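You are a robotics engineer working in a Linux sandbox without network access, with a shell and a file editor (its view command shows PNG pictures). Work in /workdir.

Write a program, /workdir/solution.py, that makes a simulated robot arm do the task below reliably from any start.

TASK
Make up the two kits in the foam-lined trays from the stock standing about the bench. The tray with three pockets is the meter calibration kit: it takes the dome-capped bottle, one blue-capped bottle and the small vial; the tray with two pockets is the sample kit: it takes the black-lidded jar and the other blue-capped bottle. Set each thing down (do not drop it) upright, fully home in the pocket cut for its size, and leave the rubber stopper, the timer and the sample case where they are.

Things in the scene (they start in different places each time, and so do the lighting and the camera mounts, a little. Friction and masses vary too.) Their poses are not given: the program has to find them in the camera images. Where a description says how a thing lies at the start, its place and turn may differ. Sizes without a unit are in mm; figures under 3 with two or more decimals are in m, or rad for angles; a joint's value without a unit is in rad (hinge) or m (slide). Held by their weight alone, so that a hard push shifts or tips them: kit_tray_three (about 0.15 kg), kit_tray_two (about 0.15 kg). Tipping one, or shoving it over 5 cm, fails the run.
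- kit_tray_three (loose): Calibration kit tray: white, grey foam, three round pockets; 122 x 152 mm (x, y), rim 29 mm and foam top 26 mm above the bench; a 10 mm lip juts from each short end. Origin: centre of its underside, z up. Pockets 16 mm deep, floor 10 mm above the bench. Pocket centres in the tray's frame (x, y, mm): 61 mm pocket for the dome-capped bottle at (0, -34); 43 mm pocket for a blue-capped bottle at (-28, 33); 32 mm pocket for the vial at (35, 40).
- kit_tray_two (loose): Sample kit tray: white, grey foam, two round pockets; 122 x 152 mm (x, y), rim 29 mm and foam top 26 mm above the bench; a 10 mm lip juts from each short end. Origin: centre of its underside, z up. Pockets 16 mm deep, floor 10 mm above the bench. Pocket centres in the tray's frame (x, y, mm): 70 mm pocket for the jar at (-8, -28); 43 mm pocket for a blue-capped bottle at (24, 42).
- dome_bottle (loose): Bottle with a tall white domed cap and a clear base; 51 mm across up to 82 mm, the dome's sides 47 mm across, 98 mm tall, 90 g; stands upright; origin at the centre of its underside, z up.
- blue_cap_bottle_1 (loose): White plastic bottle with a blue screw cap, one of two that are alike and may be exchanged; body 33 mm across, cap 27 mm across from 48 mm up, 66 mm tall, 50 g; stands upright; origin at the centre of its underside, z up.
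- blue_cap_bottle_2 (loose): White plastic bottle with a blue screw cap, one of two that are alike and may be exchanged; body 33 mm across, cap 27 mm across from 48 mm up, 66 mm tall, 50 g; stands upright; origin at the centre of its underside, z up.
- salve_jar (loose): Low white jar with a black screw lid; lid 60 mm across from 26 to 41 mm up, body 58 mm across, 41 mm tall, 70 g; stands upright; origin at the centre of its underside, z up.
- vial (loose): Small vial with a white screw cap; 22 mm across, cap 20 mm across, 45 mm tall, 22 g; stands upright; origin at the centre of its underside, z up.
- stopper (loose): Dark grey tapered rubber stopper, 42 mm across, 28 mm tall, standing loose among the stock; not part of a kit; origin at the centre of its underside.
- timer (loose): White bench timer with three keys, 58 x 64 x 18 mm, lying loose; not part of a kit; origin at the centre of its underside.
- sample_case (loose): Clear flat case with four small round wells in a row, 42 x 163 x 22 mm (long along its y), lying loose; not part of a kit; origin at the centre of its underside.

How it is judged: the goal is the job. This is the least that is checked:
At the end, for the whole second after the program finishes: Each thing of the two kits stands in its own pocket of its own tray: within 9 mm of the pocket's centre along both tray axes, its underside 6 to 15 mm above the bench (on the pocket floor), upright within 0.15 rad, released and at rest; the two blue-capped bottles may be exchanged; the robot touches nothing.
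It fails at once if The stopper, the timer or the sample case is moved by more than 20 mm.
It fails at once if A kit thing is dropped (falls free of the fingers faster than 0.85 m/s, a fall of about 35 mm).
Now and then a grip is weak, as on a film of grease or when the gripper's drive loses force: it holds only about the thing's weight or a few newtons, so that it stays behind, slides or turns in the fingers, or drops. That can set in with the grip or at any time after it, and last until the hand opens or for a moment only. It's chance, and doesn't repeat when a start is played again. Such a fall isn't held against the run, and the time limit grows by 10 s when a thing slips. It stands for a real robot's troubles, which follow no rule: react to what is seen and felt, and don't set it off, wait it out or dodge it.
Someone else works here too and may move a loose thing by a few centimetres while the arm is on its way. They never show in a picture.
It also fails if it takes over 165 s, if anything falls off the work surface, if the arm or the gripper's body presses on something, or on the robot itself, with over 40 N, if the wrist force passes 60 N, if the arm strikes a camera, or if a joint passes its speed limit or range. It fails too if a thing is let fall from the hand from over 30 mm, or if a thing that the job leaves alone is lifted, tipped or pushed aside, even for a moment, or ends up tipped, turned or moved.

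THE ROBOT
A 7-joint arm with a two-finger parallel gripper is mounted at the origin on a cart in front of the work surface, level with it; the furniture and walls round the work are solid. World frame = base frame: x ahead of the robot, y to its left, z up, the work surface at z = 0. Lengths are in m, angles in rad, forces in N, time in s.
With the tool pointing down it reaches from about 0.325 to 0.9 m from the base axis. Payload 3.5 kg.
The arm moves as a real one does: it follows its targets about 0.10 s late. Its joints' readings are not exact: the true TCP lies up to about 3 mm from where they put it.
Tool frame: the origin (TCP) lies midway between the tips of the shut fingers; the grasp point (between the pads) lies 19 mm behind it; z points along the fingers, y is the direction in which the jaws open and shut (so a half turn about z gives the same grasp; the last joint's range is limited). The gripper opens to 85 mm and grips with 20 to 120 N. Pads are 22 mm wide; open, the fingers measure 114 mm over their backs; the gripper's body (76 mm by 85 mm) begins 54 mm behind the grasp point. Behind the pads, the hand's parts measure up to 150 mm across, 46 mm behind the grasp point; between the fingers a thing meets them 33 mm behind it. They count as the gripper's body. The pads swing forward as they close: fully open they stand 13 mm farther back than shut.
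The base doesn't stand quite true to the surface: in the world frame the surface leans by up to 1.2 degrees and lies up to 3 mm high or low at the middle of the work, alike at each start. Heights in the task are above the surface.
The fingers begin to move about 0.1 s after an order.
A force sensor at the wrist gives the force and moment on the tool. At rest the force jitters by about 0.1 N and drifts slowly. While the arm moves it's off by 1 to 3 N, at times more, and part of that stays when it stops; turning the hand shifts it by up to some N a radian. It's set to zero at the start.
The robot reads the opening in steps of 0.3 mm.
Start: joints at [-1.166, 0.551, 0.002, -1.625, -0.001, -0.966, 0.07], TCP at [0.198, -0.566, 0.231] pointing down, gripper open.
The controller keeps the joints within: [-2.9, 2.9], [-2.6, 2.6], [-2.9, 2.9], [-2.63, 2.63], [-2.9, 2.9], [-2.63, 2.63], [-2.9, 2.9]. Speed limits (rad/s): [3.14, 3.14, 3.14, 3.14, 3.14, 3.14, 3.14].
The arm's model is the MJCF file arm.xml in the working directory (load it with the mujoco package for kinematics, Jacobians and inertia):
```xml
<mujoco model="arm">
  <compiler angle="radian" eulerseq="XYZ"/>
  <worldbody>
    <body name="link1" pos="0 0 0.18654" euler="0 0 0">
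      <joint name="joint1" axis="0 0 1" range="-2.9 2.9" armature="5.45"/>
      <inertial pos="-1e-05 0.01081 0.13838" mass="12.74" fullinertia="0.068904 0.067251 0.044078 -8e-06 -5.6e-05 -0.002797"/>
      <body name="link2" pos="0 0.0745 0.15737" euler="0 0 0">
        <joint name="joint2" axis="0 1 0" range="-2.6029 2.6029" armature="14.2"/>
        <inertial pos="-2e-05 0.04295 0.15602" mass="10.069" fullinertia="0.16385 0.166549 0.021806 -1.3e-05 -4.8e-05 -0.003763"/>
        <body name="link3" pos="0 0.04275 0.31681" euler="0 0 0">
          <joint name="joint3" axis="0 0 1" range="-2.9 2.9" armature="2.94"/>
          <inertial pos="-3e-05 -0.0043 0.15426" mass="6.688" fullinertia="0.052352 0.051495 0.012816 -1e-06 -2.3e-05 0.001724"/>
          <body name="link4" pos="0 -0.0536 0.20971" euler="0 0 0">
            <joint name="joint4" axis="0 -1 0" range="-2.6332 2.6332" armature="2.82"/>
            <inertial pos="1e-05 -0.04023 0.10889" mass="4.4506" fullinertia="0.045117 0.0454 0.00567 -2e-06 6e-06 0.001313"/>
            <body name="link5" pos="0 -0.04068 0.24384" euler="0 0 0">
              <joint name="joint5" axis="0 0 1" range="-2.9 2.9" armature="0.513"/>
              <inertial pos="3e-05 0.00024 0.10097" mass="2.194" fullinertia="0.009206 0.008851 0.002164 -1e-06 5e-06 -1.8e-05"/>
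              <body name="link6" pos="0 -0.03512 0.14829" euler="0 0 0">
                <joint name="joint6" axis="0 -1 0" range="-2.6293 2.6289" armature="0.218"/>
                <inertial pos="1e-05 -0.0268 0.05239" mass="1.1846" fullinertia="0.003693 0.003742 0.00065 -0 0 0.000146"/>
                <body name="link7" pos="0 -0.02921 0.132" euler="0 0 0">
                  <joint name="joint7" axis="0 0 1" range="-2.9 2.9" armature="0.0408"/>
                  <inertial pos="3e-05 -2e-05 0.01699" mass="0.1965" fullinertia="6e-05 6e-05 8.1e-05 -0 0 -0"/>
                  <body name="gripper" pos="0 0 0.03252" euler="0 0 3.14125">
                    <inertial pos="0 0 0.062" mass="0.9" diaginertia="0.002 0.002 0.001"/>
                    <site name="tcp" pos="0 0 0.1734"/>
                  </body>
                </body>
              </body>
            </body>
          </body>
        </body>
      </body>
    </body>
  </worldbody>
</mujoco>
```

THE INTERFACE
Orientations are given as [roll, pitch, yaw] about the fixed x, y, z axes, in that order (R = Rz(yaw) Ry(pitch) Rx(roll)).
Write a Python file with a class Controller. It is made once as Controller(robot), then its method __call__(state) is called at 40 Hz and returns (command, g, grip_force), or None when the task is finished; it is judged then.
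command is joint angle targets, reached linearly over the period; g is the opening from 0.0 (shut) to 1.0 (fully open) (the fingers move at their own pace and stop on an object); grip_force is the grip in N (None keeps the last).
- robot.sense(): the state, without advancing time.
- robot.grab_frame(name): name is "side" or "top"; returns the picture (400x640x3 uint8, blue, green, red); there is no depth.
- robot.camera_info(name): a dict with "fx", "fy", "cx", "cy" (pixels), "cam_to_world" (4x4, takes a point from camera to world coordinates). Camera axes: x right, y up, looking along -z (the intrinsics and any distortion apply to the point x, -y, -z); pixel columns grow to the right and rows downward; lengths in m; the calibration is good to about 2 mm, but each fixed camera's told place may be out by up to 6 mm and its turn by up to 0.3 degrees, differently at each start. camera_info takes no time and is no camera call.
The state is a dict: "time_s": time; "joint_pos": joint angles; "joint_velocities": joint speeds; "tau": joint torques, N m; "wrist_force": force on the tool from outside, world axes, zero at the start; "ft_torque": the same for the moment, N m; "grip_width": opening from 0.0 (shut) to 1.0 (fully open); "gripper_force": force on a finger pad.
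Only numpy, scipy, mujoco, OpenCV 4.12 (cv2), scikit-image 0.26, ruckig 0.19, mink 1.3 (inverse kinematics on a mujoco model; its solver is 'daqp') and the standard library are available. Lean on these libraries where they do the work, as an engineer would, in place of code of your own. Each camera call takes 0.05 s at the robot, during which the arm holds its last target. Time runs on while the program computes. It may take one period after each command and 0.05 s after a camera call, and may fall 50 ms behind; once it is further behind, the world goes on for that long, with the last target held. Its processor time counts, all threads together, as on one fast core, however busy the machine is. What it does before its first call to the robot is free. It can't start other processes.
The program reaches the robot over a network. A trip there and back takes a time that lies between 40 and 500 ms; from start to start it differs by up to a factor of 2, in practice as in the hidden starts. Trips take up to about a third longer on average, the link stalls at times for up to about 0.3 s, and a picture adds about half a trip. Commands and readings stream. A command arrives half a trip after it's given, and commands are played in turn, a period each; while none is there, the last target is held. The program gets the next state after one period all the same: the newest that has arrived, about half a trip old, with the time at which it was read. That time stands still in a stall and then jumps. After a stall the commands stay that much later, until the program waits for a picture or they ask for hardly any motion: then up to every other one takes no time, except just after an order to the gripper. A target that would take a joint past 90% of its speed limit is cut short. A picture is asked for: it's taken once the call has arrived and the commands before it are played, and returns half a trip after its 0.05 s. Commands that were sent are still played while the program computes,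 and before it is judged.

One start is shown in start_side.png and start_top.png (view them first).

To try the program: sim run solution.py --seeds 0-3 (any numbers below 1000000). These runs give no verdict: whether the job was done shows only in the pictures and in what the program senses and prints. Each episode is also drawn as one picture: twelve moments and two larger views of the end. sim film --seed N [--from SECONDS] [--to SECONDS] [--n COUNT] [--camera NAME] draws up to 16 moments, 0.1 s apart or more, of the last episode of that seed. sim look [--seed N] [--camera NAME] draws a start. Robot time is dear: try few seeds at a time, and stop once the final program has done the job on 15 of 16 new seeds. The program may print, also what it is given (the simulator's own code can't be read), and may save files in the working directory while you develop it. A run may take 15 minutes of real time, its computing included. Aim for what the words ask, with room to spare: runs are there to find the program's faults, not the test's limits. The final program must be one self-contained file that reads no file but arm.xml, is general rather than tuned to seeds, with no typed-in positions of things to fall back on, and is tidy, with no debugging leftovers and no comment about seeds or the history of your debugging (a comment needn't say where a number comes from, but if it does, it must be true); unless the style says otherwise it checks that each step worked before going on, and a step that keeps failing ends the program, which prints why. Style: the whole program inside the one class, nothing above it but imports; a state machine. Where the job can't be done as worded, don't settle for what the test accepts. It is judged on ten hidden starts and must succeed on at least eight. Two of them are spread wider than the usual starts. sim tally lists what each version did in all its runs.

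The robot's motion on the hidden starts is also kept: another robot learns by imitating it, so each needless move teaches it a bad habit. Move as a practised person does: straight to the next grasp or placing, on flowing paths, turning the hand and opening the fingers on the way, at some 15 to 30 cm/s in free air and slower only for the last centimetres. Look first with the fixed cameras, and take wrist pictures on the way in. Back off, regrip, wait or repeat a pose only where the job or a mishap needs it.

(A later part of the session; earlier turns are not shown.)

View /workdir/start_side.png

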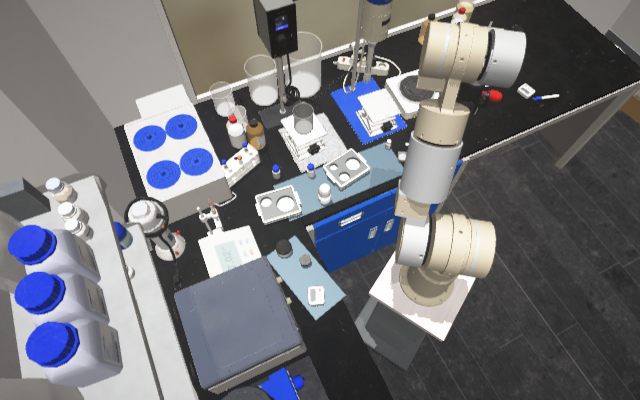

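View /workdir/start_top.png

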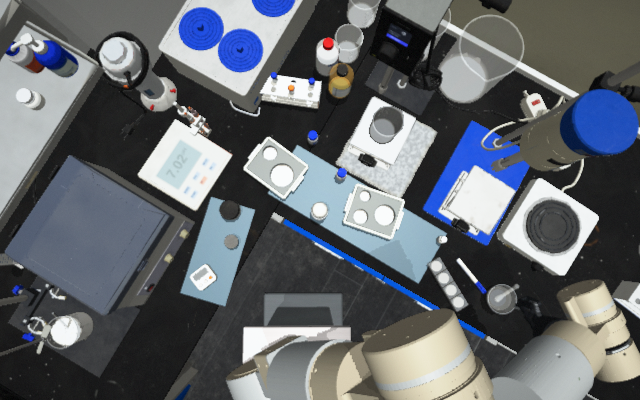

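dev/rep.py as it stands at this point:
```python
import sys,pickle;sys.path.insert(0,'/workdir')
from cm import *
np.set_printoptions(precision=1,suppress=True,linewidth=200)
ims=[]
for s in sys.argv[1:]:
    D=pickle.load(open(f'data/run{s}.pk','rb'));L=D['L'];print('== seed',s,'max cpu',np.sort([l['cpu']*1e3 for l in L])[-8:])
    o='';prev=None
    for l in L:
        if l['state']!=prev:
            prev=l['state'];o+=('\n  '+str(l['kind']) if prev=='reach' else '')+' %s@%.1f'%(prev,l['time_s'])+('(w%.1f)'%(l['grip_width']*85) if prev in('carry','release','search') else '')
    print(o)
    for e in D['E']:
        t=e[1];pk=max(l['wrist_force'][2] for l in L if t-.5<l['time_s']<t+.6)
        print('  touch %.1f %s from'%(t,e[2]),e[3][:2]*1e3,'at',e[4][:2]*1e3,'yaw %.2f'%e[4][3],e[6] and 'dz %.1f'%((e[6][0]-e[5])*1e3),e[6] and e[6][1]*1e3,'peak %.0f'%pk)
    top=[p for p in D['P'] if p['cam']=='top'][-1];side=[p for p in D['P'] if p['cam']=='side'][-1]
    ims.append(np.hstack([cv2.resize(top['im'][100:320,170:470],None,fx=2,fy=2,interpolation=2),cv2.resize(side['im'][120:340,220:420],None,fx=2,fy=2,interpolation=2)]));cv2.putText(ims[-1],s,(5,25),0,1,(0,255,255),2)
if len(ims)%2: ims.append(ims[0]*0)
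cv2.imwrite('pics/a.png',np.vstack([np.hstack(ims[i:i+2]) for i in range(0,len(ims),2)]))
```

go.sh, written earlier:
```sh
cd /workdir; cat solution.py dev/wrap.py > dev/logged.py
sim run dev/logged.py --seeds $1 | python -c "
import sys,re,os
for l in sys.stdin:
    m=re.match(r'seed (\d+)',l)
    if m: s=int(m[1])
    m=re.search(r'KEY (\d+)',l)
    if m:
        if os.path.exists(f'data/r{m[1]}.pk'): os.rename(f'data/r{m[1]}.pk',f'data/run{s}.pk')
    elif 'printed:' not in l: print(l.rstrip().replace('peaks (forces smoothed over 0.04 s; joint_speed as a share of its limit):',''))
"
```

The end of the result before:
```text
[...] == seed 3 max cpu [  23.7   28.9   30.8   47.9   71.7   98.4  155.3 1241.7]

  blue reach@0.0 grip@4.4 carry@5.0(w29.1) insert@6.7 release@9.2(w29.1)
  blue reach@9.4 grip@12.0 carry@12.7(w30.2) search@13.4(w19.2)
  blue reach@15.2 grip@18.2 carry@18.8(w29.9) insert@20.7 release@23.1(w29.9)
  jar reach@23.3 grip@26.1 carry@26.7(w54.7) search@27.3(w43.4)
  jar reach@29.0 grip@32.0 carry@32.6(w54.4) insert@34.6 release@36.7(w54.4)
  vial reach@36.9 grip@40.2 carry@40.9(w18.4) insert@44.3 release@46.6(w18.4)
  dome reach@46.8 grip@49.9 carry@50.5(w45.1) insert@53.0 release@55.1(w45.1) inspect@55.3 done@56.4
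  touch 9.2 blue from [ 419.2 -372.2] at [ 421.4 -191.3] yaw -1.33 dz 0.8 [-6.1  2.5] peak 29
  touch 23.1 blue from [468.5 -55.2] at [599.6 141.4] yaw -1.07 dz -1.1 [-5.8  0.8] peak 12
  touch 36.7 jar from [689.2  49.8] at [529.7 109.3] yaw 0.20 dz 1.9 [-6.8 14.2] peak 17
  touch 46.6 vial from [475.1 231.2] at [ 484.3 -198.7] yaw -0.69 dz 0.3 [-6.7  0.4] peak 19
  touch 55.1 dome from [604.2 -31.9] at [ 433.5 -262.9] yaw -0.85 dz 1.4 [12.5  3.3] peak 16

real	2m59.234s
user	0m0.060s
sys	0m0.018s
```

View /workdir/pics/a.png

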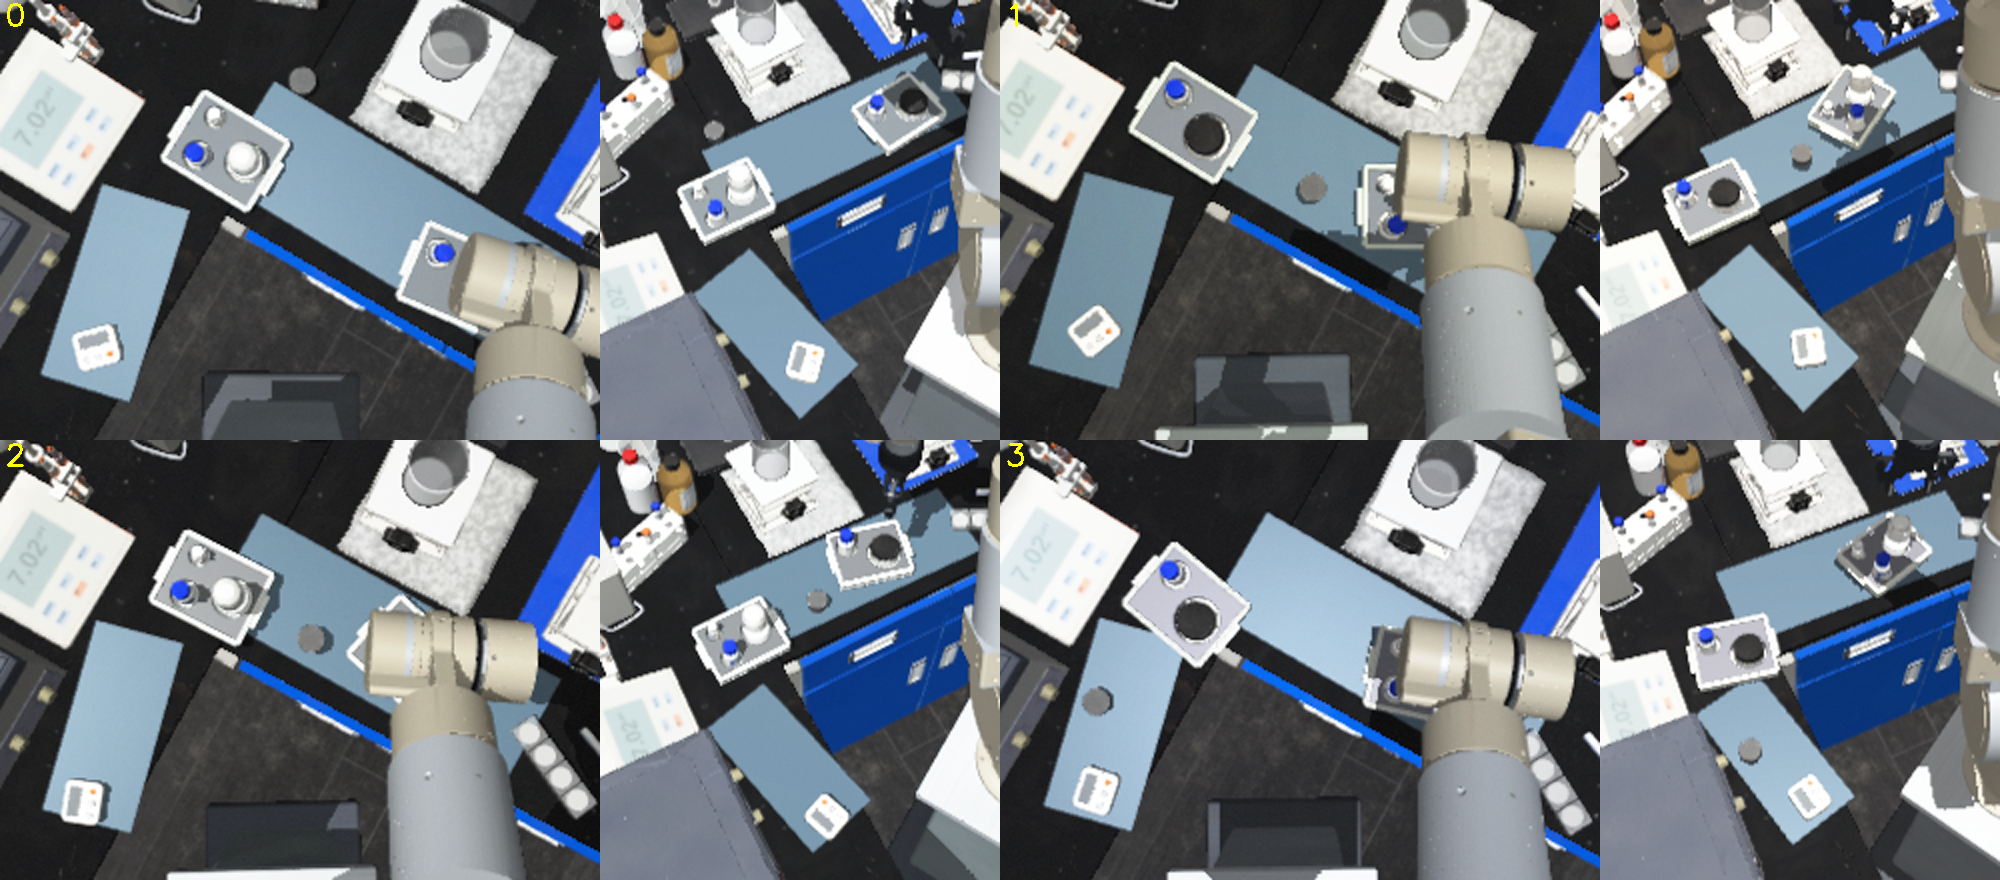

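```bash
cd /workdir; cat > dev/tr.py <<'E'
import sys,pickle,numpy as np
np.set_printoptions(precision=1,suppress=True,linewidth=200)
D=pickle.load(open(f'data/run{sys.argv[1]}.pk','rb'));a,b=map(float,sys.argv[2:4]);k=int(sys.argv[4]) if len(sys.argv)>4 else 1
for l in [l for l in D['L'] if a<=l['time_s']<=b][::k]: print('%.2f %-7s cmd'%(l['time_s'],l['state']),l['cmd'][:3]*1e3,'tcp',l['tcp'][:3]*1e3,'F',l['wrist_force'],'w %.1f gf %.1f'%(l['grip_width']*85,l['gripper_force']))
E
python dev/tr.py 2 10.3 10.5 4;python dev/tr.py 3 6.1 6.3 4; echo; python dev/tr.py 1 32.5 33.5 2; echo; python dev/tr.py 2 35.6 36.5 2; echo; python dev/tr.py 3 12.5 13.5 2; echo;python dev/tr.py 0 6.0 8.9 3; echo; python dev/tr.py 0 10.6 13 3
```

```bash
cd /workdir; bash dev/go.sh 4-11; python dev/rep.py 4 5 6 7 8 9 10 11
```

View /workdir/pics/a.png

```text
10.33 reach   cmd [ 577.9 -125.5   92.2] tcp [ 560.5 -146.   104.4] F [ 0.5 -0.3 -0.3] w 65.1 gf 0.0
6.11 carry   cmd [ 421.1 -216.4   85.8] tcp [ 419.7 -296.8   90.6] F [ 0.4 -0.4  0.3] w 29.1 gf 29.6
6.22 carry   cmd [ 421.3 -200.8   81. ] tcp [ 420.2 -266.5   90.9] F [-1.1 -0.2 -0.6] w 29.1 gf 29.6

32.52 grip    cmd [698.  -45.6  25.3] tcp [698.1 -45.9  25.5] F [-1.   1.9  0.1] w 50.8 gf 0.0
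32.55 grip    cmd [698.  -45.6  25.3] tcp [698.1 -45.9  25.4] F [-1.2  1.8  0.2] w 45.6 gf 0.0
32.62 grip    cmd [698.  -45.6  25.3] tcp [698.1 -45.9  25.4] F [-1.2  1.8 -0.1] w 35.7 gf 0.0
32.66 grip    cmd [698.  -45.6  25.3] tcp [698.3 -45.9  25.6] F [-1.2  1.1  2.8] w 30.2 gf 31.5
32.72 grip    cmd [698.  -45.6  25.3] tcp [698.4 -45.7  25.7] F [-1.1  2.2  5. ] w 29.9 gf 30.0
32.76 carry   cmd [698.  -45.6  25.8] tcp [698.4 -45.6  25.7] F [-1.3  1.6  3.4] w 29.9 gf 29.8
32.82 carry   cmd [698.  -45.6  27.2] tcp [698.4 -45.7  25.7] F [-0.9  2.   3.4] w 29.9 gf 29.8
32.87 carry   cmd [698.  -45.6  30.2] tcp [698.2 -45.8  25.6] F [-1.3  1.4  2.8] w 28.8 gf 24.9
32.92 carry   cmd [698.  -45.6  35.3] tcp [698.2 -45.7  25.6] F [-0.6  1.6  1.1] w 29.7 gf 11.5
32.97 carry   cmd [698.  -45.6  42.5] tcp [698.1 -45.6  25.5] F [-0.9  1.6  1.2] w 29.9 gf 5.7
33.02 carry   cmd [698.  -45.6  51.5] tcp [698.1 -45.6  25.5] F [-1.   1.4  0.9] w 29.9 gf 5.7
33.07 carry   cmd [697.9 -45.6  61.3] tcp [698.1 -45.6  25.5] F [-0.9  1.8  0.5] w 29.9 gf 5.5
33.12 carry   cmd [697.5 -45.9  70.4] tcp [697.6 -45.5  25.8] F [-0.8  1.7 -0.4] w 29.9 gf 5.1
33.16 carry   cmd [696.2 -46.7  78.5] tcp [696.4 -45.5  27. ] F [-1.3  2.1 -0.7] w 29.9 gf 3.9
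33.21 carry   cmd [694.  -48.   85.6] tcp [695.5 -45.6  30.7] F [-1.1  1.6 -1.3] w 29.9 gf 1.5
33.26 carry   cmd [690.9 -50.   91.8] tcp [695.7 -46.   37.2] F [-0.3  1.5  0.4] w 27.5 gf 2.9
33.31 carry   cmd [686.5 -52.7  97.2] tcp [696.4 -46.4  46.1] F [-0.1  0.7 -0.7] w 26.4 gf 4.5
33.36 carry   cmd [680.9 -56.1 101.8] tcp [697.3 -46.5  56.6] F [-1.3  1.6 -0.5] w 25.5 gf 5.2
33.42 search  cmd [677.8 -58.  103.8] tcp [698.4 -46.4  69.3] F [-1.   2.2  0. ] w 17.6 gf 0.0
33.46 search  cmd [677.8 -58.  103.8] tcp [698.4 -46.5  77.3] F [0.2 2.2 0.8] w 10.7 gf 0.0

35.60 grip    cmd [400.  180.4  16.6] tcp [399.9 180.9  16.3] F [ 0.2 -0.2  0. ] w 72.8 gf 0.0
35.64 grip    cmd [400.  180.4  16.6] tcp [399.9 180.8  16.3] F [ 0.3  0.  -0. ] w 67.0 gf 0.0
35.70 grip    cmd [400.  180.4  16.6] tcp [399.9 180.7  16.5] F [ 0.1 -0.4  0.1] w 58.8 gf 0.0
35.75 grip    cmd [400.  180.4  16.6] tcp [400.5 180.9  17. ] F [0.9 1.1 1.2] w 55.5 gf 31.0
35.80 carry   cmd [400.  180.4  16.8] tcp [400.5 180.7  16.9] F [-0.7 -0.6 10.8] w 55.5 gf 32.6
35.85 carry   cmd [400.  180.4  17.6] tcp [400.5 180.7  16.9] F [0.3 0.4 5. ] w 55.5 gf 31.7
35.90 carry   cmd [400.  180.4  19.8] tcp [400.4 180.6  17. ] F [-0.1 -0.   9.5] w 55.5 gf 31.9
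35.94 carry   cmd [400.  180.4  23.8] tcp [400.5 180.6  17. ] F [-0.8  0.4  9.3] w 55.5 gf 31.5
36.01 carry   cmd [400.  180.4  29.9] tcp [400.4 180.6  17. ] F [-0.2 -0.1  6.9] w 55.8 gf 24.4
36.06 carry   cmd [400.1 180.3  37.7] tcp [400.4 180.6  16.9] F [-0.3  0.1  7.1] w 56.3 gf 19.4
36.10 carry   cmd [400.4 180.   46.1] tcp [400.4 180.6  17. ] F [0.1 0.5 5.1] w 56.3 gf 19.0
36.16 carry   cmd [401.1 179.2  54.3] tcp [400.3 180.3  17.4] F [0.6 1.8 3.8] w 56.3 gf 16.6
36.21 carry   cmd [402.3 177.9  62.7] tcp [399.6 179.3  18.8] F [1.  0.6 1.6] w 56.3 gf 9.9
36.25 carry   cmd [403.8 176.1  70.5] tcp [398.8 178.7  21.1] F [0.5 0.6 0.6] w 55.8 gf 7.0
36.30 carry   cmd [405.8 173.9  78.1] tcp [398.5 178.3  25.9] F [-0.2  0.3  1.8] w 53.3 gf 12.1
36.35 carry   cmd [408.3 171.1  85.4] tcp [398.4 178.   32.8] F [-0.1 -0.6 -0.5] w 47.8 gf 0.0
36.40 search  cmd [408.3 171.1  85.4] tcp [398.9 178.3  41. ] F [ 0.  -0.1 -1.5] w 40.1 gf 0.0
36.45 search  cmd [408.3 171.1  85.4] tcp [400.  177.9  50. ] F [-0.1 -0.7 -0.7] w 32.1 gf 0.0

12.51 grip    cmd [465.2 -56.   26.2] tcp [465.2 -55.8  26. ] F [-0.2  0.1 -0.4] w 44.5 gf 0.0
12.57 grip    cmd [465.2 -56.   26.2] tcp [465.2 -55.9  26. ] F [-0.4 -0.6  0. ] w 35.7 gf 0.1
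12.61 grip    cmd [465.2 -56.   26.2] tcp [465.3 -56.   26.2] F [-1.7 -0.1  9.6] w 30.2 gf 30.7
12.67 grip    cmd [465.2 -56.   26.2] tcp [465.4 -56.   26.3] F [ 0.1 -0.4  4.1] w 30.2 gf 30.1
12.72 carry   cmd [465.2 -56.   26.6] tcp [465.4 -56.1  26.3] F [ 0.3 -0.1  1.2] w 30.2 gf 29.8
12.78 carry   cmd [465.2 -56.   28. ] tcp [465.4 -56.1  26.3] F [ 0.1 -0.3  2.6] w 30.2 gf 29.9
12.81 carry   cmd [465.2 -56.   31.1] tcp [465.4 -56.1  26.3] F [ 0.2 -0.1  1.5] w 30.2 gf 29.8
12.88 carry   cmd [465.2 -56.   36.2] tcp [465.4 -56.1  26.3] F [ 0.2 -0.1  2. ] w 30.2 gf 29.9
12.93 carry   cmd [465.2 -56.   43.3] tcp [465.2 -56.2  26.3] F [-0.1 -0.6  1.5] w 29.9 gf 31.9
12.97 carry   cmd [465.2 -56.   51.5] tcp [465.1 -56.2  26.2] F [ 0.2 -0.3  0.7] w 30.8 gf 12.7
12.99 carry   cmd [465.2 -56.   59.2] tcp [465.1 -56.2  26.2] F [-0.  -0.5  0.8] w 30.8 gf 12.8
13.07 carry   cmd [465.5 -55.6  65.1] tcp [464.4 -56.1  26.7] F [ 0.3 -0.4 -1.2] w 30.8 gf 10.1
13.12 carry   cmd [466.6 -54.   69.6] tcp [463.4 -56.2  27.9] F [-0.6 -0.2 -1.7] w 30.8 gf 8.8
13.17 carry   cmd [469.1 -50.3  73.1] tcp [462.9 -56.3  31.1] F [-0.   0.1 -1.6] w 30.8 gf 5.4
13.22 carry   cmd [473.1 -44.5  76.2] tcp [462.8 -56.4  37.5] F [-0.4  0.1 -0.1] w 29.1 gf 4.2
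13.28 carry   cmd [478.4 -36.7  78.7] tcp [463.2 -56.6  45.1] F [ 0. -1. -1.] w 26.4 gf 8.4
13.32 carry   cmd [484.9 -27.1  80.8] tcp [463.6 -56.7  52.1] F [-0.9 -1.   0.3] w 25.8 gf 9.4
13.38 carry   cmd [492.2 -16.3  82.4] tcp [464.8 -56.6  61.3] F [ 0.9 -0.9  1.7] w 24.4 gf 9.4
13.41 search  cmd [496.1 -10.6  83. ] tcp [465.6 -56.2  65.7] F [-0.1 -1.   0.7] w 19.2 gf 0.0
13.47 search  cmd [496.1 -10.6  83. ] tcp [467.  -54.2  71.2] F [ 0.1 -1.   0.2] w 9.6 gf 0.0

6.00 carry   cmd [ 434.3 -247.2   72. ] tcp [ 430.6 -278.9   89. ] F [1.3 1.5 0.4] w 29.9 gf 29.7
6.07 carry   cmd [ 434.3 -246.9   67.1] tcp [ 432.3 -265.6   86.6] F [0.3 1.6 0.2] w 29.9 gf 29.7
6.15 carry   cmd [ 434.3 -246.9   63.3] tcp [ 433.9 -254.3   82.7] F [0.1 1.  0.1] w 29.9 gf 29.7
6.22 carry   cmd [ 434.3 -246.9   60.8] tcp [ 434.8 -248.6   77.9] F [-0.1  0.1 -0.4] w 29.9 gf 29.7
6.29 carry   cmd [ 434.3 -246.9   59.6] tcp [ 434.7 -246.7   72.9] F [-0.3 -0.2 -0.2] w 29.9 gf 29.7
6.38 insert  cmd [ 434.3 -246.9   59.3] tcp [ 434.4 -246.1   67.2] F [ 0.5  0.1 -1.1] w 29.9 gf 29.7
6.45 insert  cmd [ 434.3 -246.9   59.3] tcp [ 434.7 -245.9   63.5] F [ 0.3  0.4 -0.7] w 29.9 gf 29.7
6.52 insert  cmd [ 434.3 -246.9   58.7] tcp [ 434.5 -246.2   61.1] F [-0.3 -0.3 -1. ] w 29.9 gf 29.7
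6.60 insert  cmd [ 434.3 -246.9   57.3] tcp [ 434.5 -246.3   59.8] F [ 0.1 -0.  -0.6] w 29.9 gf 29.7
6.67 insert  cmd [ 434.3 -246.9   56.1] tcp [ 434.7 -246.6   59.7] F [ 0.1  0.2 -0.3] w 29.9 gf 29.7
6.74 insert  cmd [ 434.3 -246.9   55.8] tcp [ 435.  -246.8   59.8] F [ 0.1  0.3 -0.3] w 29.9 gf 29.7
6.83 insert  cmd [ 434.3 -246.9   55.3] tcp [ 435.1 -246.9   58.8] F [ 0.5  0.2 -0.2] w 29.9 gf 29.7
6.90 insert  cmd [ 434.3 -246.9   53.9] tcp [ 434.7 -246.8   57.1] F [-0.1  0.   0.2] w 29.9 gf 29.7
6.97 insert  cmd [ 434.3 -246.9   52.5] tcp [ 434.3 -246.6   55.9] F [-0.2  0.  -0.6] w 29.9 gf 29.7
7.05 insert  cmd [ 434.3 -246.9   51.8] tcp [ 434.5 -246.6   55.6] F [ 0.1 -0.1 -0.2] w 29.9 gf 29.7
7.12 insert  cmd [ 434.3 -246.9   51.3] tcp [ 434.8 -246.8   55.1] F [ 0.1  0.3 -0.1] w 29.9 gf 29.7
7.20 insert  cmd [ 434.3 -246.9   50.3] tcp [ 434.7 -246.8   53.6] F [ 0.2  0.4 -0.5] w 29.9 gf 29.7
7.28 insert  cmd [ 434.3 -246.9   48.9] tcp [ 434.4 -246.7   52.1] F [ 0.4  0.2 -1. ] w 29.9 gf 29.7
7.35 insert  cmd [ 434.3 -246.9   47.8] tcp [ 434.2 -246.7   51.4] F [ 0.4  0.3 -0.3] w 29.9 gf 29.7
7.42 insert  cmd [ 434.3 -246.9   47.2] tcp [ 434.4 -246.8   51. ] F [-0.   0.1 -0.5] w 29.9 gf 29.7
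7.50 insert  cmd [ 434.3 -246.9   46.4] tcp [ 434.7 -247.    49.9] F [ 0.5 -0.1 -0.2] w 29.9 gf 29.7
7.58 insert  cmd [ 434.3 -246.9   45.1] tcp [ 434.4 -246.9   48.5] F [ 0.5  0.3 -0.8] w 29.9 gf 29.7
7.65 insert  cmd [ 434.3 -246.9   43.9] tcp [ 434.2 -246.8   47.4] F [ 0.2  0.  -0.6] w 29.9 gf 29.7
7.72 insert  cmd [ 434.3 -246.9   43.2] tcp [ 434.3 -246.8   46.9] F [ 0.1  0.2 -0.6] w 29.9 gf 29.7
7.80 insert  cmd [ 434.3 -246.9   42.5] tcp [ 434.6 -246.9   46.2] F [ 0.6  0.5 -0.4] w 29.9 gf 29.7
7.88 insert  cmd [ 434.3 -246.9   41.6] tcp [ 434.5 -246.9   44.9] F [ 0.5  0.6 -0.4] w 29.9 gf 29.7
7.94 insert  cmd [ 434.3 -246.9   40.8] tcp [ 434.2 -246.9   43.7] F [ 0.2  0.3 -0.5] w 29.9 gf 29.7
8.02 insert  cmd [ 434.3 -246.9   40.3] tcp [ 434.1 -246.9   42.9] F [ 0.2 -0.1 -0.4] w 29.9 gf 29.7
8.10 insert  cmd [ 434.3 -246.9   40. ] tcp [ 434.4 -247.    42.2] F [ 0.6  0.5 -0.2] w 29.9 gf 29.7
8.18 insert  cmd [ 434.3 -246.9   39.6] tcp [ 434.4 -247.    41.4] F [ 0.2  0.4 -0.4] w 29.9 gf 29.7
8.25 insert  cmd [ 434.3 -246.9   38.9] tcp [ 434.2 -246.9   40.6] F [ 0.2 -0.2 -0.2] w 29.9 gf 29.7
8.32 insert  cmd [ 434.3 -246.9   40.2] tcp [ 434.2 -246.9   40.2] F [-0.3  0.3  3. ] w 29.9 gf 30.0
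8.40 insert  cmd [ 434.3 -246.9   40.2] tcp [ 434.4 -247.    40.1] F [-0.9  1.   6.5] w 29.9 gf 30.3
8.47 release cmd [ 434.3 -246.9   40.2] tcp [ 434.4 -247.2   40. ] F [-2.2  2.6 13.2] w 29.9 gf 30.9
8.54 release cmd [ 434.3 -246.9   40.2] tcp [ 434.5 -247.3   39.9] F [-2.9  4.3 21.3] w 29.9 gf 31.6
8.61 reach   cmd [ 434.3 -246.9   40.3] tcp [ 434.4 -247.1   40. ] F [-1.2  1.9 11.3] w 29.9 gf 30.7
8.70 reach   cmd [ 434.3 -246.9   42. ] tcp [ 434.  -246.9   39.8] F [ 0.1 -0.1  0.2] w 34.9 gf 0.0
8.77 reach   cmd [ 434.3 -246.9   47.3] tcp [ 433.9 -246.9   39.8] F [ 0.4 -0.1 -0.1] w 44.0 gf 0.0
8.84 reach   cmd [ 434.3 -246.9   57.3] tcp [ 434.  -246.7   39.8] F [ 0.3  0.3 -0. ] w 45.1 gf 0.0

10.62 reach   cmd [414.6 140.8  97.6] tcp [418.1  65.5 106.2] F [-0.1 -0.9 -0.1] w 65.1 gf 0.0
10.69 reach   cmd [414.3 147.1  96.1] tcp [417.2  86.4 105.2] F [ 0.4 -0.5  1.3] w 65.1 gf 0.0
10.78 reach   cmd [414.2 149.4  95.5] tcp [416.2 108.8 103.4] F [-1.7 -0.4  0.5] w 65.1 gf 0.0
10.85 reach   cmd [414.1 149.9  95.3] tcp [415.4 125.7 101.2] F [-1.3  0.  -0.7] w 65.1 gf 0.0
11.23 reach   cmd [414.1 151.5  94.9] tcp [413.9 148.9  95.5] F [-0.9  0.  -0.3] w 65.1 gf 0.0
11.32 reach   cmd [413.8 156.5  93.1] tcp [414.1 149.   95.6] F [-1.2 -0.4 -0.4] w 65.1 gf 0.0
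11.39 reach   cmd [413.4 164.9  88.9] tcp [414.2 149.1  95.6] F [-1.1 -0.3 -0. ] w 65.1 gf 0.0
11.47 reach   cmd [413.  171.9  82.5] tcp [414.3 149.5  95.4] F [-1.1 -0.6 -0.5] w 65.1 gf 0.0
11.53 reach   cmd [412.9 174.2  73.9] tcp [414.2 151.2  94.8] F [-1.  -1.  -0.3] w 65.1 gf 0.0
11.62 reach   cmd [412.9 174.4  63.7] tcp [414.1 158.5  92.1] F [-1.3 -1.1  0.5] w 65.1 gf 0.0
11.69 reach   cmd [412.9 174.4  54.7] tcp [414.2 167.6  87.2] F [-1.3 -0.4  1.2] w 65.1 gf 0.0
11.76 reach   cmd [412.9 174.4  47.5] tcp [415.  173.7  81.2] F [-0.5  0.6  0.9] w 65.1 gf 0.0
11.83 reach   cmd [412.9 174.4  41.4] tcp [414.8 175.7  72. ] F [-1.  -0.2  0.1] w 65.1 gf 0.0
11.92 reach   cmd [412.9 174.4  36.4] tcp [413.6 175.5  61.1] F [-0.1 -0.2  0.3] w 65.1 gf 0.0
11.98 reach   cmd [412.9 174.4  32.1] tcp [413.3 175.4  53.4] F [-0.5 -0.2 -0.2] w 65.1 gf 0.0
12.07 reach   cmd [412.9 174.4  28.5] tcp [413.2 175.3  45.3] F [-0.4 -0.3 -0.5] w 65.1 gf 0.0
12.13 reach   cmd [412.9 174.4  25.6] tcp [413.3 175.4  40.1] F [-0.8 -0.1 -0.6] w 65.1 gf 0.0
12.21 reach   cmd [412.9 174.4  23.7] tcp [413.4 175.4  35.1] F [-0.9 -0.4  0.2] w 65.1 gf 0.0
12.29 reach   cmd [412.9 174.4  22.8] tcp [413.5 175.5  30.5] F [-1.   0.2 -0.3] w 65.1 gf 0.0
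12.37 grip    cmd [412.9 174.4  22.7] tcp [413.6 175.5  27.1] F [-0.7  0.3 -0.3] w 65.1 gf 0.0
12.44 grip    cmd [412.9 174.4  22.7] tcp [413.6 175.5  24.4] F [-1.2  0.5 -0. ] w 65.1 gf 0.0
12.51 grip    cmd [412.9 174.4  22.7] tcp [413.4 175.5  22.8] F [-0.6  0.6 -0.4] w 65.1 gf 0.0
12.58 grip    cmd [412.9 174.4  22.7] tcp [413.1 175.3  22.2] F [-0.6  0.1 -0.2] w 65.1 gf 0.0
12.67 grip    cmd [412.9 174.4  22.7] tcp [413.1 175.2  22.4] F [-0.9 -0.1 -0. ] w 56.9 gf 0.0
12.74 grip    cmd [412.9 174.4  22.7] tcp [413.  175.1  22.4] F [-0.6 -0.   0. ] w 45.6 gf 0.0
12.82 grip    cmd [412.9 174.4  22.7] tcp [413.  174.9  22.5] F [-0.7 -0.7 -0.4] w 34.3 gf 0.0
12.89 grip    cmd [412.9 174.4  22.7] tcp [413.1 174.8  22.8] F [-0.7 -0.5  0.5] w 30.5 gf 29.7
12.97 carry   cmd [412.9 174.4  23.6] tcp [413.1 174.7  22.8] F [-0.8 -0.2  1.4] w 30.5 gf 29.8
```

```text
seed 4: ran (47.85 s, 0.52 s of it while the program computed)
   {'wrist_N': 18.18, 'joint_speed': 0.59}
seed 5: ran (29.07 s, 0.44 s of it while the program computed)
   {'wrist_N': 1.41, 'joint_speed': 0.41}
    4.5 s: the vial is not gripped squarely; trying again
    10.3 s: the vial is not gripped squarely; trying again
    16.1 s: the vial is not gripped squarely; trying again
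    21.9 s: the vial is not gripped squarely; trying again
    Stopped: the vial is not gripped squarely.
seed 6: ran (57.8 s, 0.53 s of it while the program computed)
   {'wrist_N': 21.58, 'joint_speed': 0.52}
    6.2 s: the vial slips from the fingers; trying again
seed 7: ran (46.02 s, 1.08 s of it while the program computed)
   {'wrist_N': 32.4, 'joint_speed': 0.54}
seed 8: ran (52.38 s, 1.05 s of it while the program computed)
   {'wrist_N': 21.01, 'joint_speed': 0.56}; upsets: ['dome_bottle was moved 16 mm at 3.0 s']
    5.2 s: the vial is not gripped squarely; trying again
seed 9: ran (47.18 s, 0.48 s of it while the program computed)
   {'wrist_N': 19.55, 'joint_speed': 0.48}; upsets: ['dome_bottle was moved 22 mm at 10.1 s']
seed 10: ran (38.86 s, 0.7 s of it while the program computed)
   {'wrist_N': 13.59, 'joint_speed': 0.66}
    35.1 s: the blue slips from the fingers; trying again
    Stopped: the blue is lost.
seed 11: stopped at 31.42 s: the arm or the gripper's body pressed on something with over 40 N (gripper body on centrifuge_c1) (31.42 s, 0.37 s of it while the program computed)
   {'wrist_N': 48.45, 'joint_speed': 0.68}
    22.5 s: the fingers meet something over the vial; trying again
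    26.8 s: the fingers meet something over the vial; trying again
seed 4 drawn, picture: /workdir/pics/film_39_4.png
seed 5 drawn, picture: /workdir/pics/film_39_5.png
seed 6 drawn, picture: /workdir/pics/film_39_6.png
seed 7 drawn, picture: /workdir/pics/film_39_7.png
seed 8 drawn, picture: /workdir/pics/film_39_8.png
seed 9 drawn, picture: /workdir/pics/film_39_9.png
seed 10 drawn, picture: /workdir/pics/film_39_10.png
seed 11 drawn, picture: /workdir/pics/film_39_11.png
8 run
== seed 4 max cpu [ 15.9  19.3  21.3  21.7  22.8  28.   33.2 996.8]

  blue reach@0.0 grip@5.4 carry@6.0(w30.5) insert@7.6 release@9.8(w30.5)
  vial reach@10.0 grip@13.2 carry@13.8(w18.1) insert@15.5 release@17.9(w18.1)
  blue reach@18.1 grip@21.0 carry@21.5(w29.9) insert@23.2 release@25.4(w29.9)
  jar reach@25.6 grip@30.1 carry@30.6(w55.5) insert@34.4 release@37.1(w55.5)
  dome reach@37.3 grip@40.2 carry@41.0(w44.5) insert@42.6 release@44.7(w44.5) inspect@44.9 done@46.0
  touch 9.8 blue from [486.3 -25.5] at [ 538.5 -167.4] yaw -1.50 dz -0.5 [-6.4  4. ] peak 18
  touch 17.9 vial from [710.3 -86.3] at [651.3 109. ] yaw -1.23 dz 0.5 [-9.8 -3.3] peak 14
  touch 25.4 blue from [437.7 177.2] at [592.7 133.2] yaw -0.98 dz -0.9 [4.  4.7] peak 14
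  touch 37.1 jar from [304.  312.2] at [ 468.8 -200.1] yaw 1.20 dz -0.5 [ 9.4 -1.3] peak 15
  touch 44.7 dome from [591.4 -70.3] at [585.1  61. ] yaw 1.90 dz 0.3 [ 1.  -5.1] peak 19
== seed 5 max cpu [  35.1   41.8   42.6  126.8  143.4  144.7  148.4 1098.2]

  vial reach@0.0 grip@3.7 search@4.5(w0.0)
  vial reach@6.5 grip@9.5 search@10.3(w0.0)
  vial reach@12.2 grip@15.3 search@16.1(w0.0)
  vial reach@18.1 grip@21.1 search@21.9(w0.0)
  vial reach@23.8 grip@26.8 done@27.6
== seed 6 max cpu [ 21.7  22.2  23.4  27.6  28.3  39.2 111.8 848.5]

  vial reach@0.0 grip@4.9 carry@5.6(w18.4) search@6.2(w5.5)
  vial reach@7.9 grip@11.0 carry@11.7(w18.1) insert@14.0 release@17.3(w18.1)
  blue reach@17.5 grip@20.7 carry@21.5(w29.9) insert@23.4 release@26.2(w29.9)
  jar reach@26.4 grip@29.3 carry@29.9(w54.9) insert@33.2 release@35.6(w54.9)
  dome reach@35.8 grip@38.7 carry@39.4(w44.8) insert@42.5 release@45.9(w44.8)
  blue reach@46.1 grip@48.9 carry@49.5(w29.9) insert@51.6 release@54.3(w29.9) inspect@54.5 done@55.6
  touch 17.3 vial from [ 438.9 -138.9] at [634.9 103. ] yaw -0.94 dz -1.6 [-4.7 -0.8] peak 15
  touch 26.2 blue from [386.4 226.5] at [573.2 117.5] yaw -0.90 dz -0.8 [-0.5 -0.7] peak 14
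  touch 35.6 jar from [685.8 -73.8] at [ 468.3 -255.1] yaw -1.50 dz 2.1 [ 3.2 -4. ] peak 21
  touch 45.9 dome from [ 313.8 -349.3] at [577.1  45. ] yaw -1.32 dz -1.1 [-19.5  -4.5] peak 18
  touch 54.3 blue from [512.  -47.3] at [ 535.  -216.7] yaw -0.28 dz -0.3 [-1.4 -2.6] peak 14
== seed 7 max cpu [  17.    31.1   35.3   35.7   37.7   47.4   50.6 1236.6]

  vial reach@0.0 grip@4.8 carry@5.4(w17.9) insert@7.0 release@9.6(w17.9)
  blue reach@9.8 grip@13.3 carry@14.0(w30.2) insert@15.4 release@17.8(w30.2)
  jar reach@18.0 grip@21.1 carry@21.7(w55.5) insert@23.8 release@26.4(w55.2)
  blue reach@26.6 grip@29.6 carry@30.2(w30.5) insert@31.7 release@34.3(w30.5)
  dome reach@34.5 grip@37.4 carry@38.1(w44.8) insert@40.2 release@42.6(w44.8) inspect@42.8 done@43.8
  touch 9.6 vial from [ 416.3 -378.9] at [ 455.4 -225.5] yaw -1.16 dz 0.3 [-0.9 -0.3] peak 23
  touch 17.8 blue from [663.5 -66.3] at [606.   17.8] yaw -1.37 dz 0.7 [ 2.3 -9.2] peak 13
  touch 26.4 jar from [429.2 163.8] at [552.3 -37.4] yaw -1.47 dz -0.4 [ 9.8 -4.8] peak 15
  touch 34.3 blue from [436.7 -94.3] at [ 395.1 -205.9] yaw -0.78 dz 0.2 [-2.3  2.8] peak 32
  touch 42.6 dome from [ 562.8 -176. ] at [ 393.  -278.5] yaw -0.82 dz 1.4 [-2.6 -6.4] peak 21
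== seed 8 max cpu [  18.5   22.3   29.5   34.7   45.9   83.4  174.2 1181.3]

  vial reach@0.0 grip@4.5 search@5.2(w0.0)
  vial reach@7.1 grip@11.4 carry@12.1(w18.1) insert@14.0 release@16.6(w18.1)
  blue reach@16.8 grip@19.5 carry@20.1(w29.9) insert@21.7 release@23.8(w29.9)
  blue reach@24.0 grip@26.7 carry@27.4(w30.5) insert@29.9 release@32.2(w30.5)
  jar reach@32.5 grip@35.2 carry@35.8(w55.2) insert@37.9 release@40.3(w55.2)
  dome reach@40.5 grip@43.2 carry@43.8(w45.1) insert@46.7 release@49.2(w45.1) inspect@49.4 done@50.4
  touch 16.6 vial from [ 592.8 -130.8] at [638.  104.4] yaw -1.14 dz -0.5 [-1.9 -4.3] peak 11
  touch 23.8 blue from [704.5  49.5] at [574.6 104.9] yaw -0.52 dz 1.4 [-6.9  2.3] peak 12
  touch 32.2 blue from [458.  173.7] at [ 533.5 -211.5] yaw -0.68 dz -0.0 [2.3 5.4] peak 16
  touch 40.3 jar from [494.7 -60.8] at [ 467.8 -251.5] yaw -1.89 dz 0.5 [ 7.1 -5.8] peak 22
  touch 49.2 dome from [ 399.2 -355.9] at [594.5  35. ] yaw -1.34 dz -0.5 [-14.7   1.6] peak 14
== seed 9 max cpu [  25.7   27.2   30.1   30.7   43.7   50.1   50.1 1173.7]

  vial reach@0.0 grip@4.1 carry@4.7(w18.7) insert@6.3 release@8.7(w18.7)
  jar reach@8.9 grip@11.2 carry@11.8(w55.2) insert@13.2 release@15.4(w55.2)
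  blue reach@15.7 grip@19.9 carry@20.5(w28.8) insert@22.0 release@24.4(w28.8)
  blue reach@24.6 grip@28.6 carry@29.2(w29.1) insert@32.4 release@34.8(w29.1)
  dome reach@35.0 grip@38.3 carry@39.0(w44.5) insert@42.1 release@44.0(w44.5) inspect@44.2 done@45.2
  touch 8.7 vial from [ 357.5 -287.2] at [ 520.5 -173.2] yaw -0.82 dz -0.8 [-1.5 -6.5] peak 16
  touch 15.4 jar from [540.8 -71.2] at [568.5  46.8] yaw -1.22 dz 0.4 [-8.7 -6.4] peak 19
  touch 24.4 blue from [530.3 210. ] at [619.5 104.5] yaw 1.47 dz -0.2 [-9.3 -1.1] peak 13
  touch 34.8 blue from [296.3 336.8] at [ 457.1 -172.7] yaw 2.14 dz -0.7 [-9.2 -3.9] peak 20
  touch 44.0 dome from [696.9 -72.4] at [ 477.  -242.6] yaw 2.13 dz 1.9 [2.  0.6] peak 19
== seed 10 max cpu [  18.1   24.2   25.1   29.6   36.1   47.8   84.7 1366.8]

  vial reach@0.0 grip@6.9 carry@7.6(w18.7) insert@10.7 release@13.9(w18.7)
  blue reach@14.2 grip@17.1 carry@17.8(w30.2) insert@19.6 release@22.0(w30.2)
  dome reach@22.2 grip@25.1 carry@25.8(w44.8) insert@27.9 release@30.8(w44.8)
  blue reach@30.9 grip@33.7 carry@34.4(w29.9) search@35.1(w18.1) done@36.7
  touch 13.9 vial from [306.5 300.5] at [652.2  79.6] yaw 1.92 dz -2.2 [-7.5 -6. ] peak 13
  touch 22.0 blue from [695.3 -54.5] at [592.8 101.7] yaw 1.87 dz 1.0 [-7.7  9.5] peak 12
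  touch 30.8 dome from [465.2 175.3] at [587.7  29.2] yaw 1.95 dz -0.3 [-5.6 -5.8] peak 14
== seed 11 max cpu [   4.6    5.6   17.6   21.7   27.4   29.4   38.2 1084.1]

  blue reach@0.0 grip@5.3 carry@6.0(w28.8) insert@7.5 release@10.0(w28.8)
  blue reach@10.2 grip@13.4 carry@14.1(w30.5) insert@15.9 release@18.4(w30.5)
  vial reach@18.6
  touch 10.0 blue from [ 584.  -139.7] at [ 481.  -216.1] yaw -0.72 dz 1.0 [13.5  5.9] peak 13
  touch 18.4 blue from [681.8 -59.2] at [567.1 110.9] yaw -1.01 dz 0.8 [-14.4  -4.4] peak 13
```

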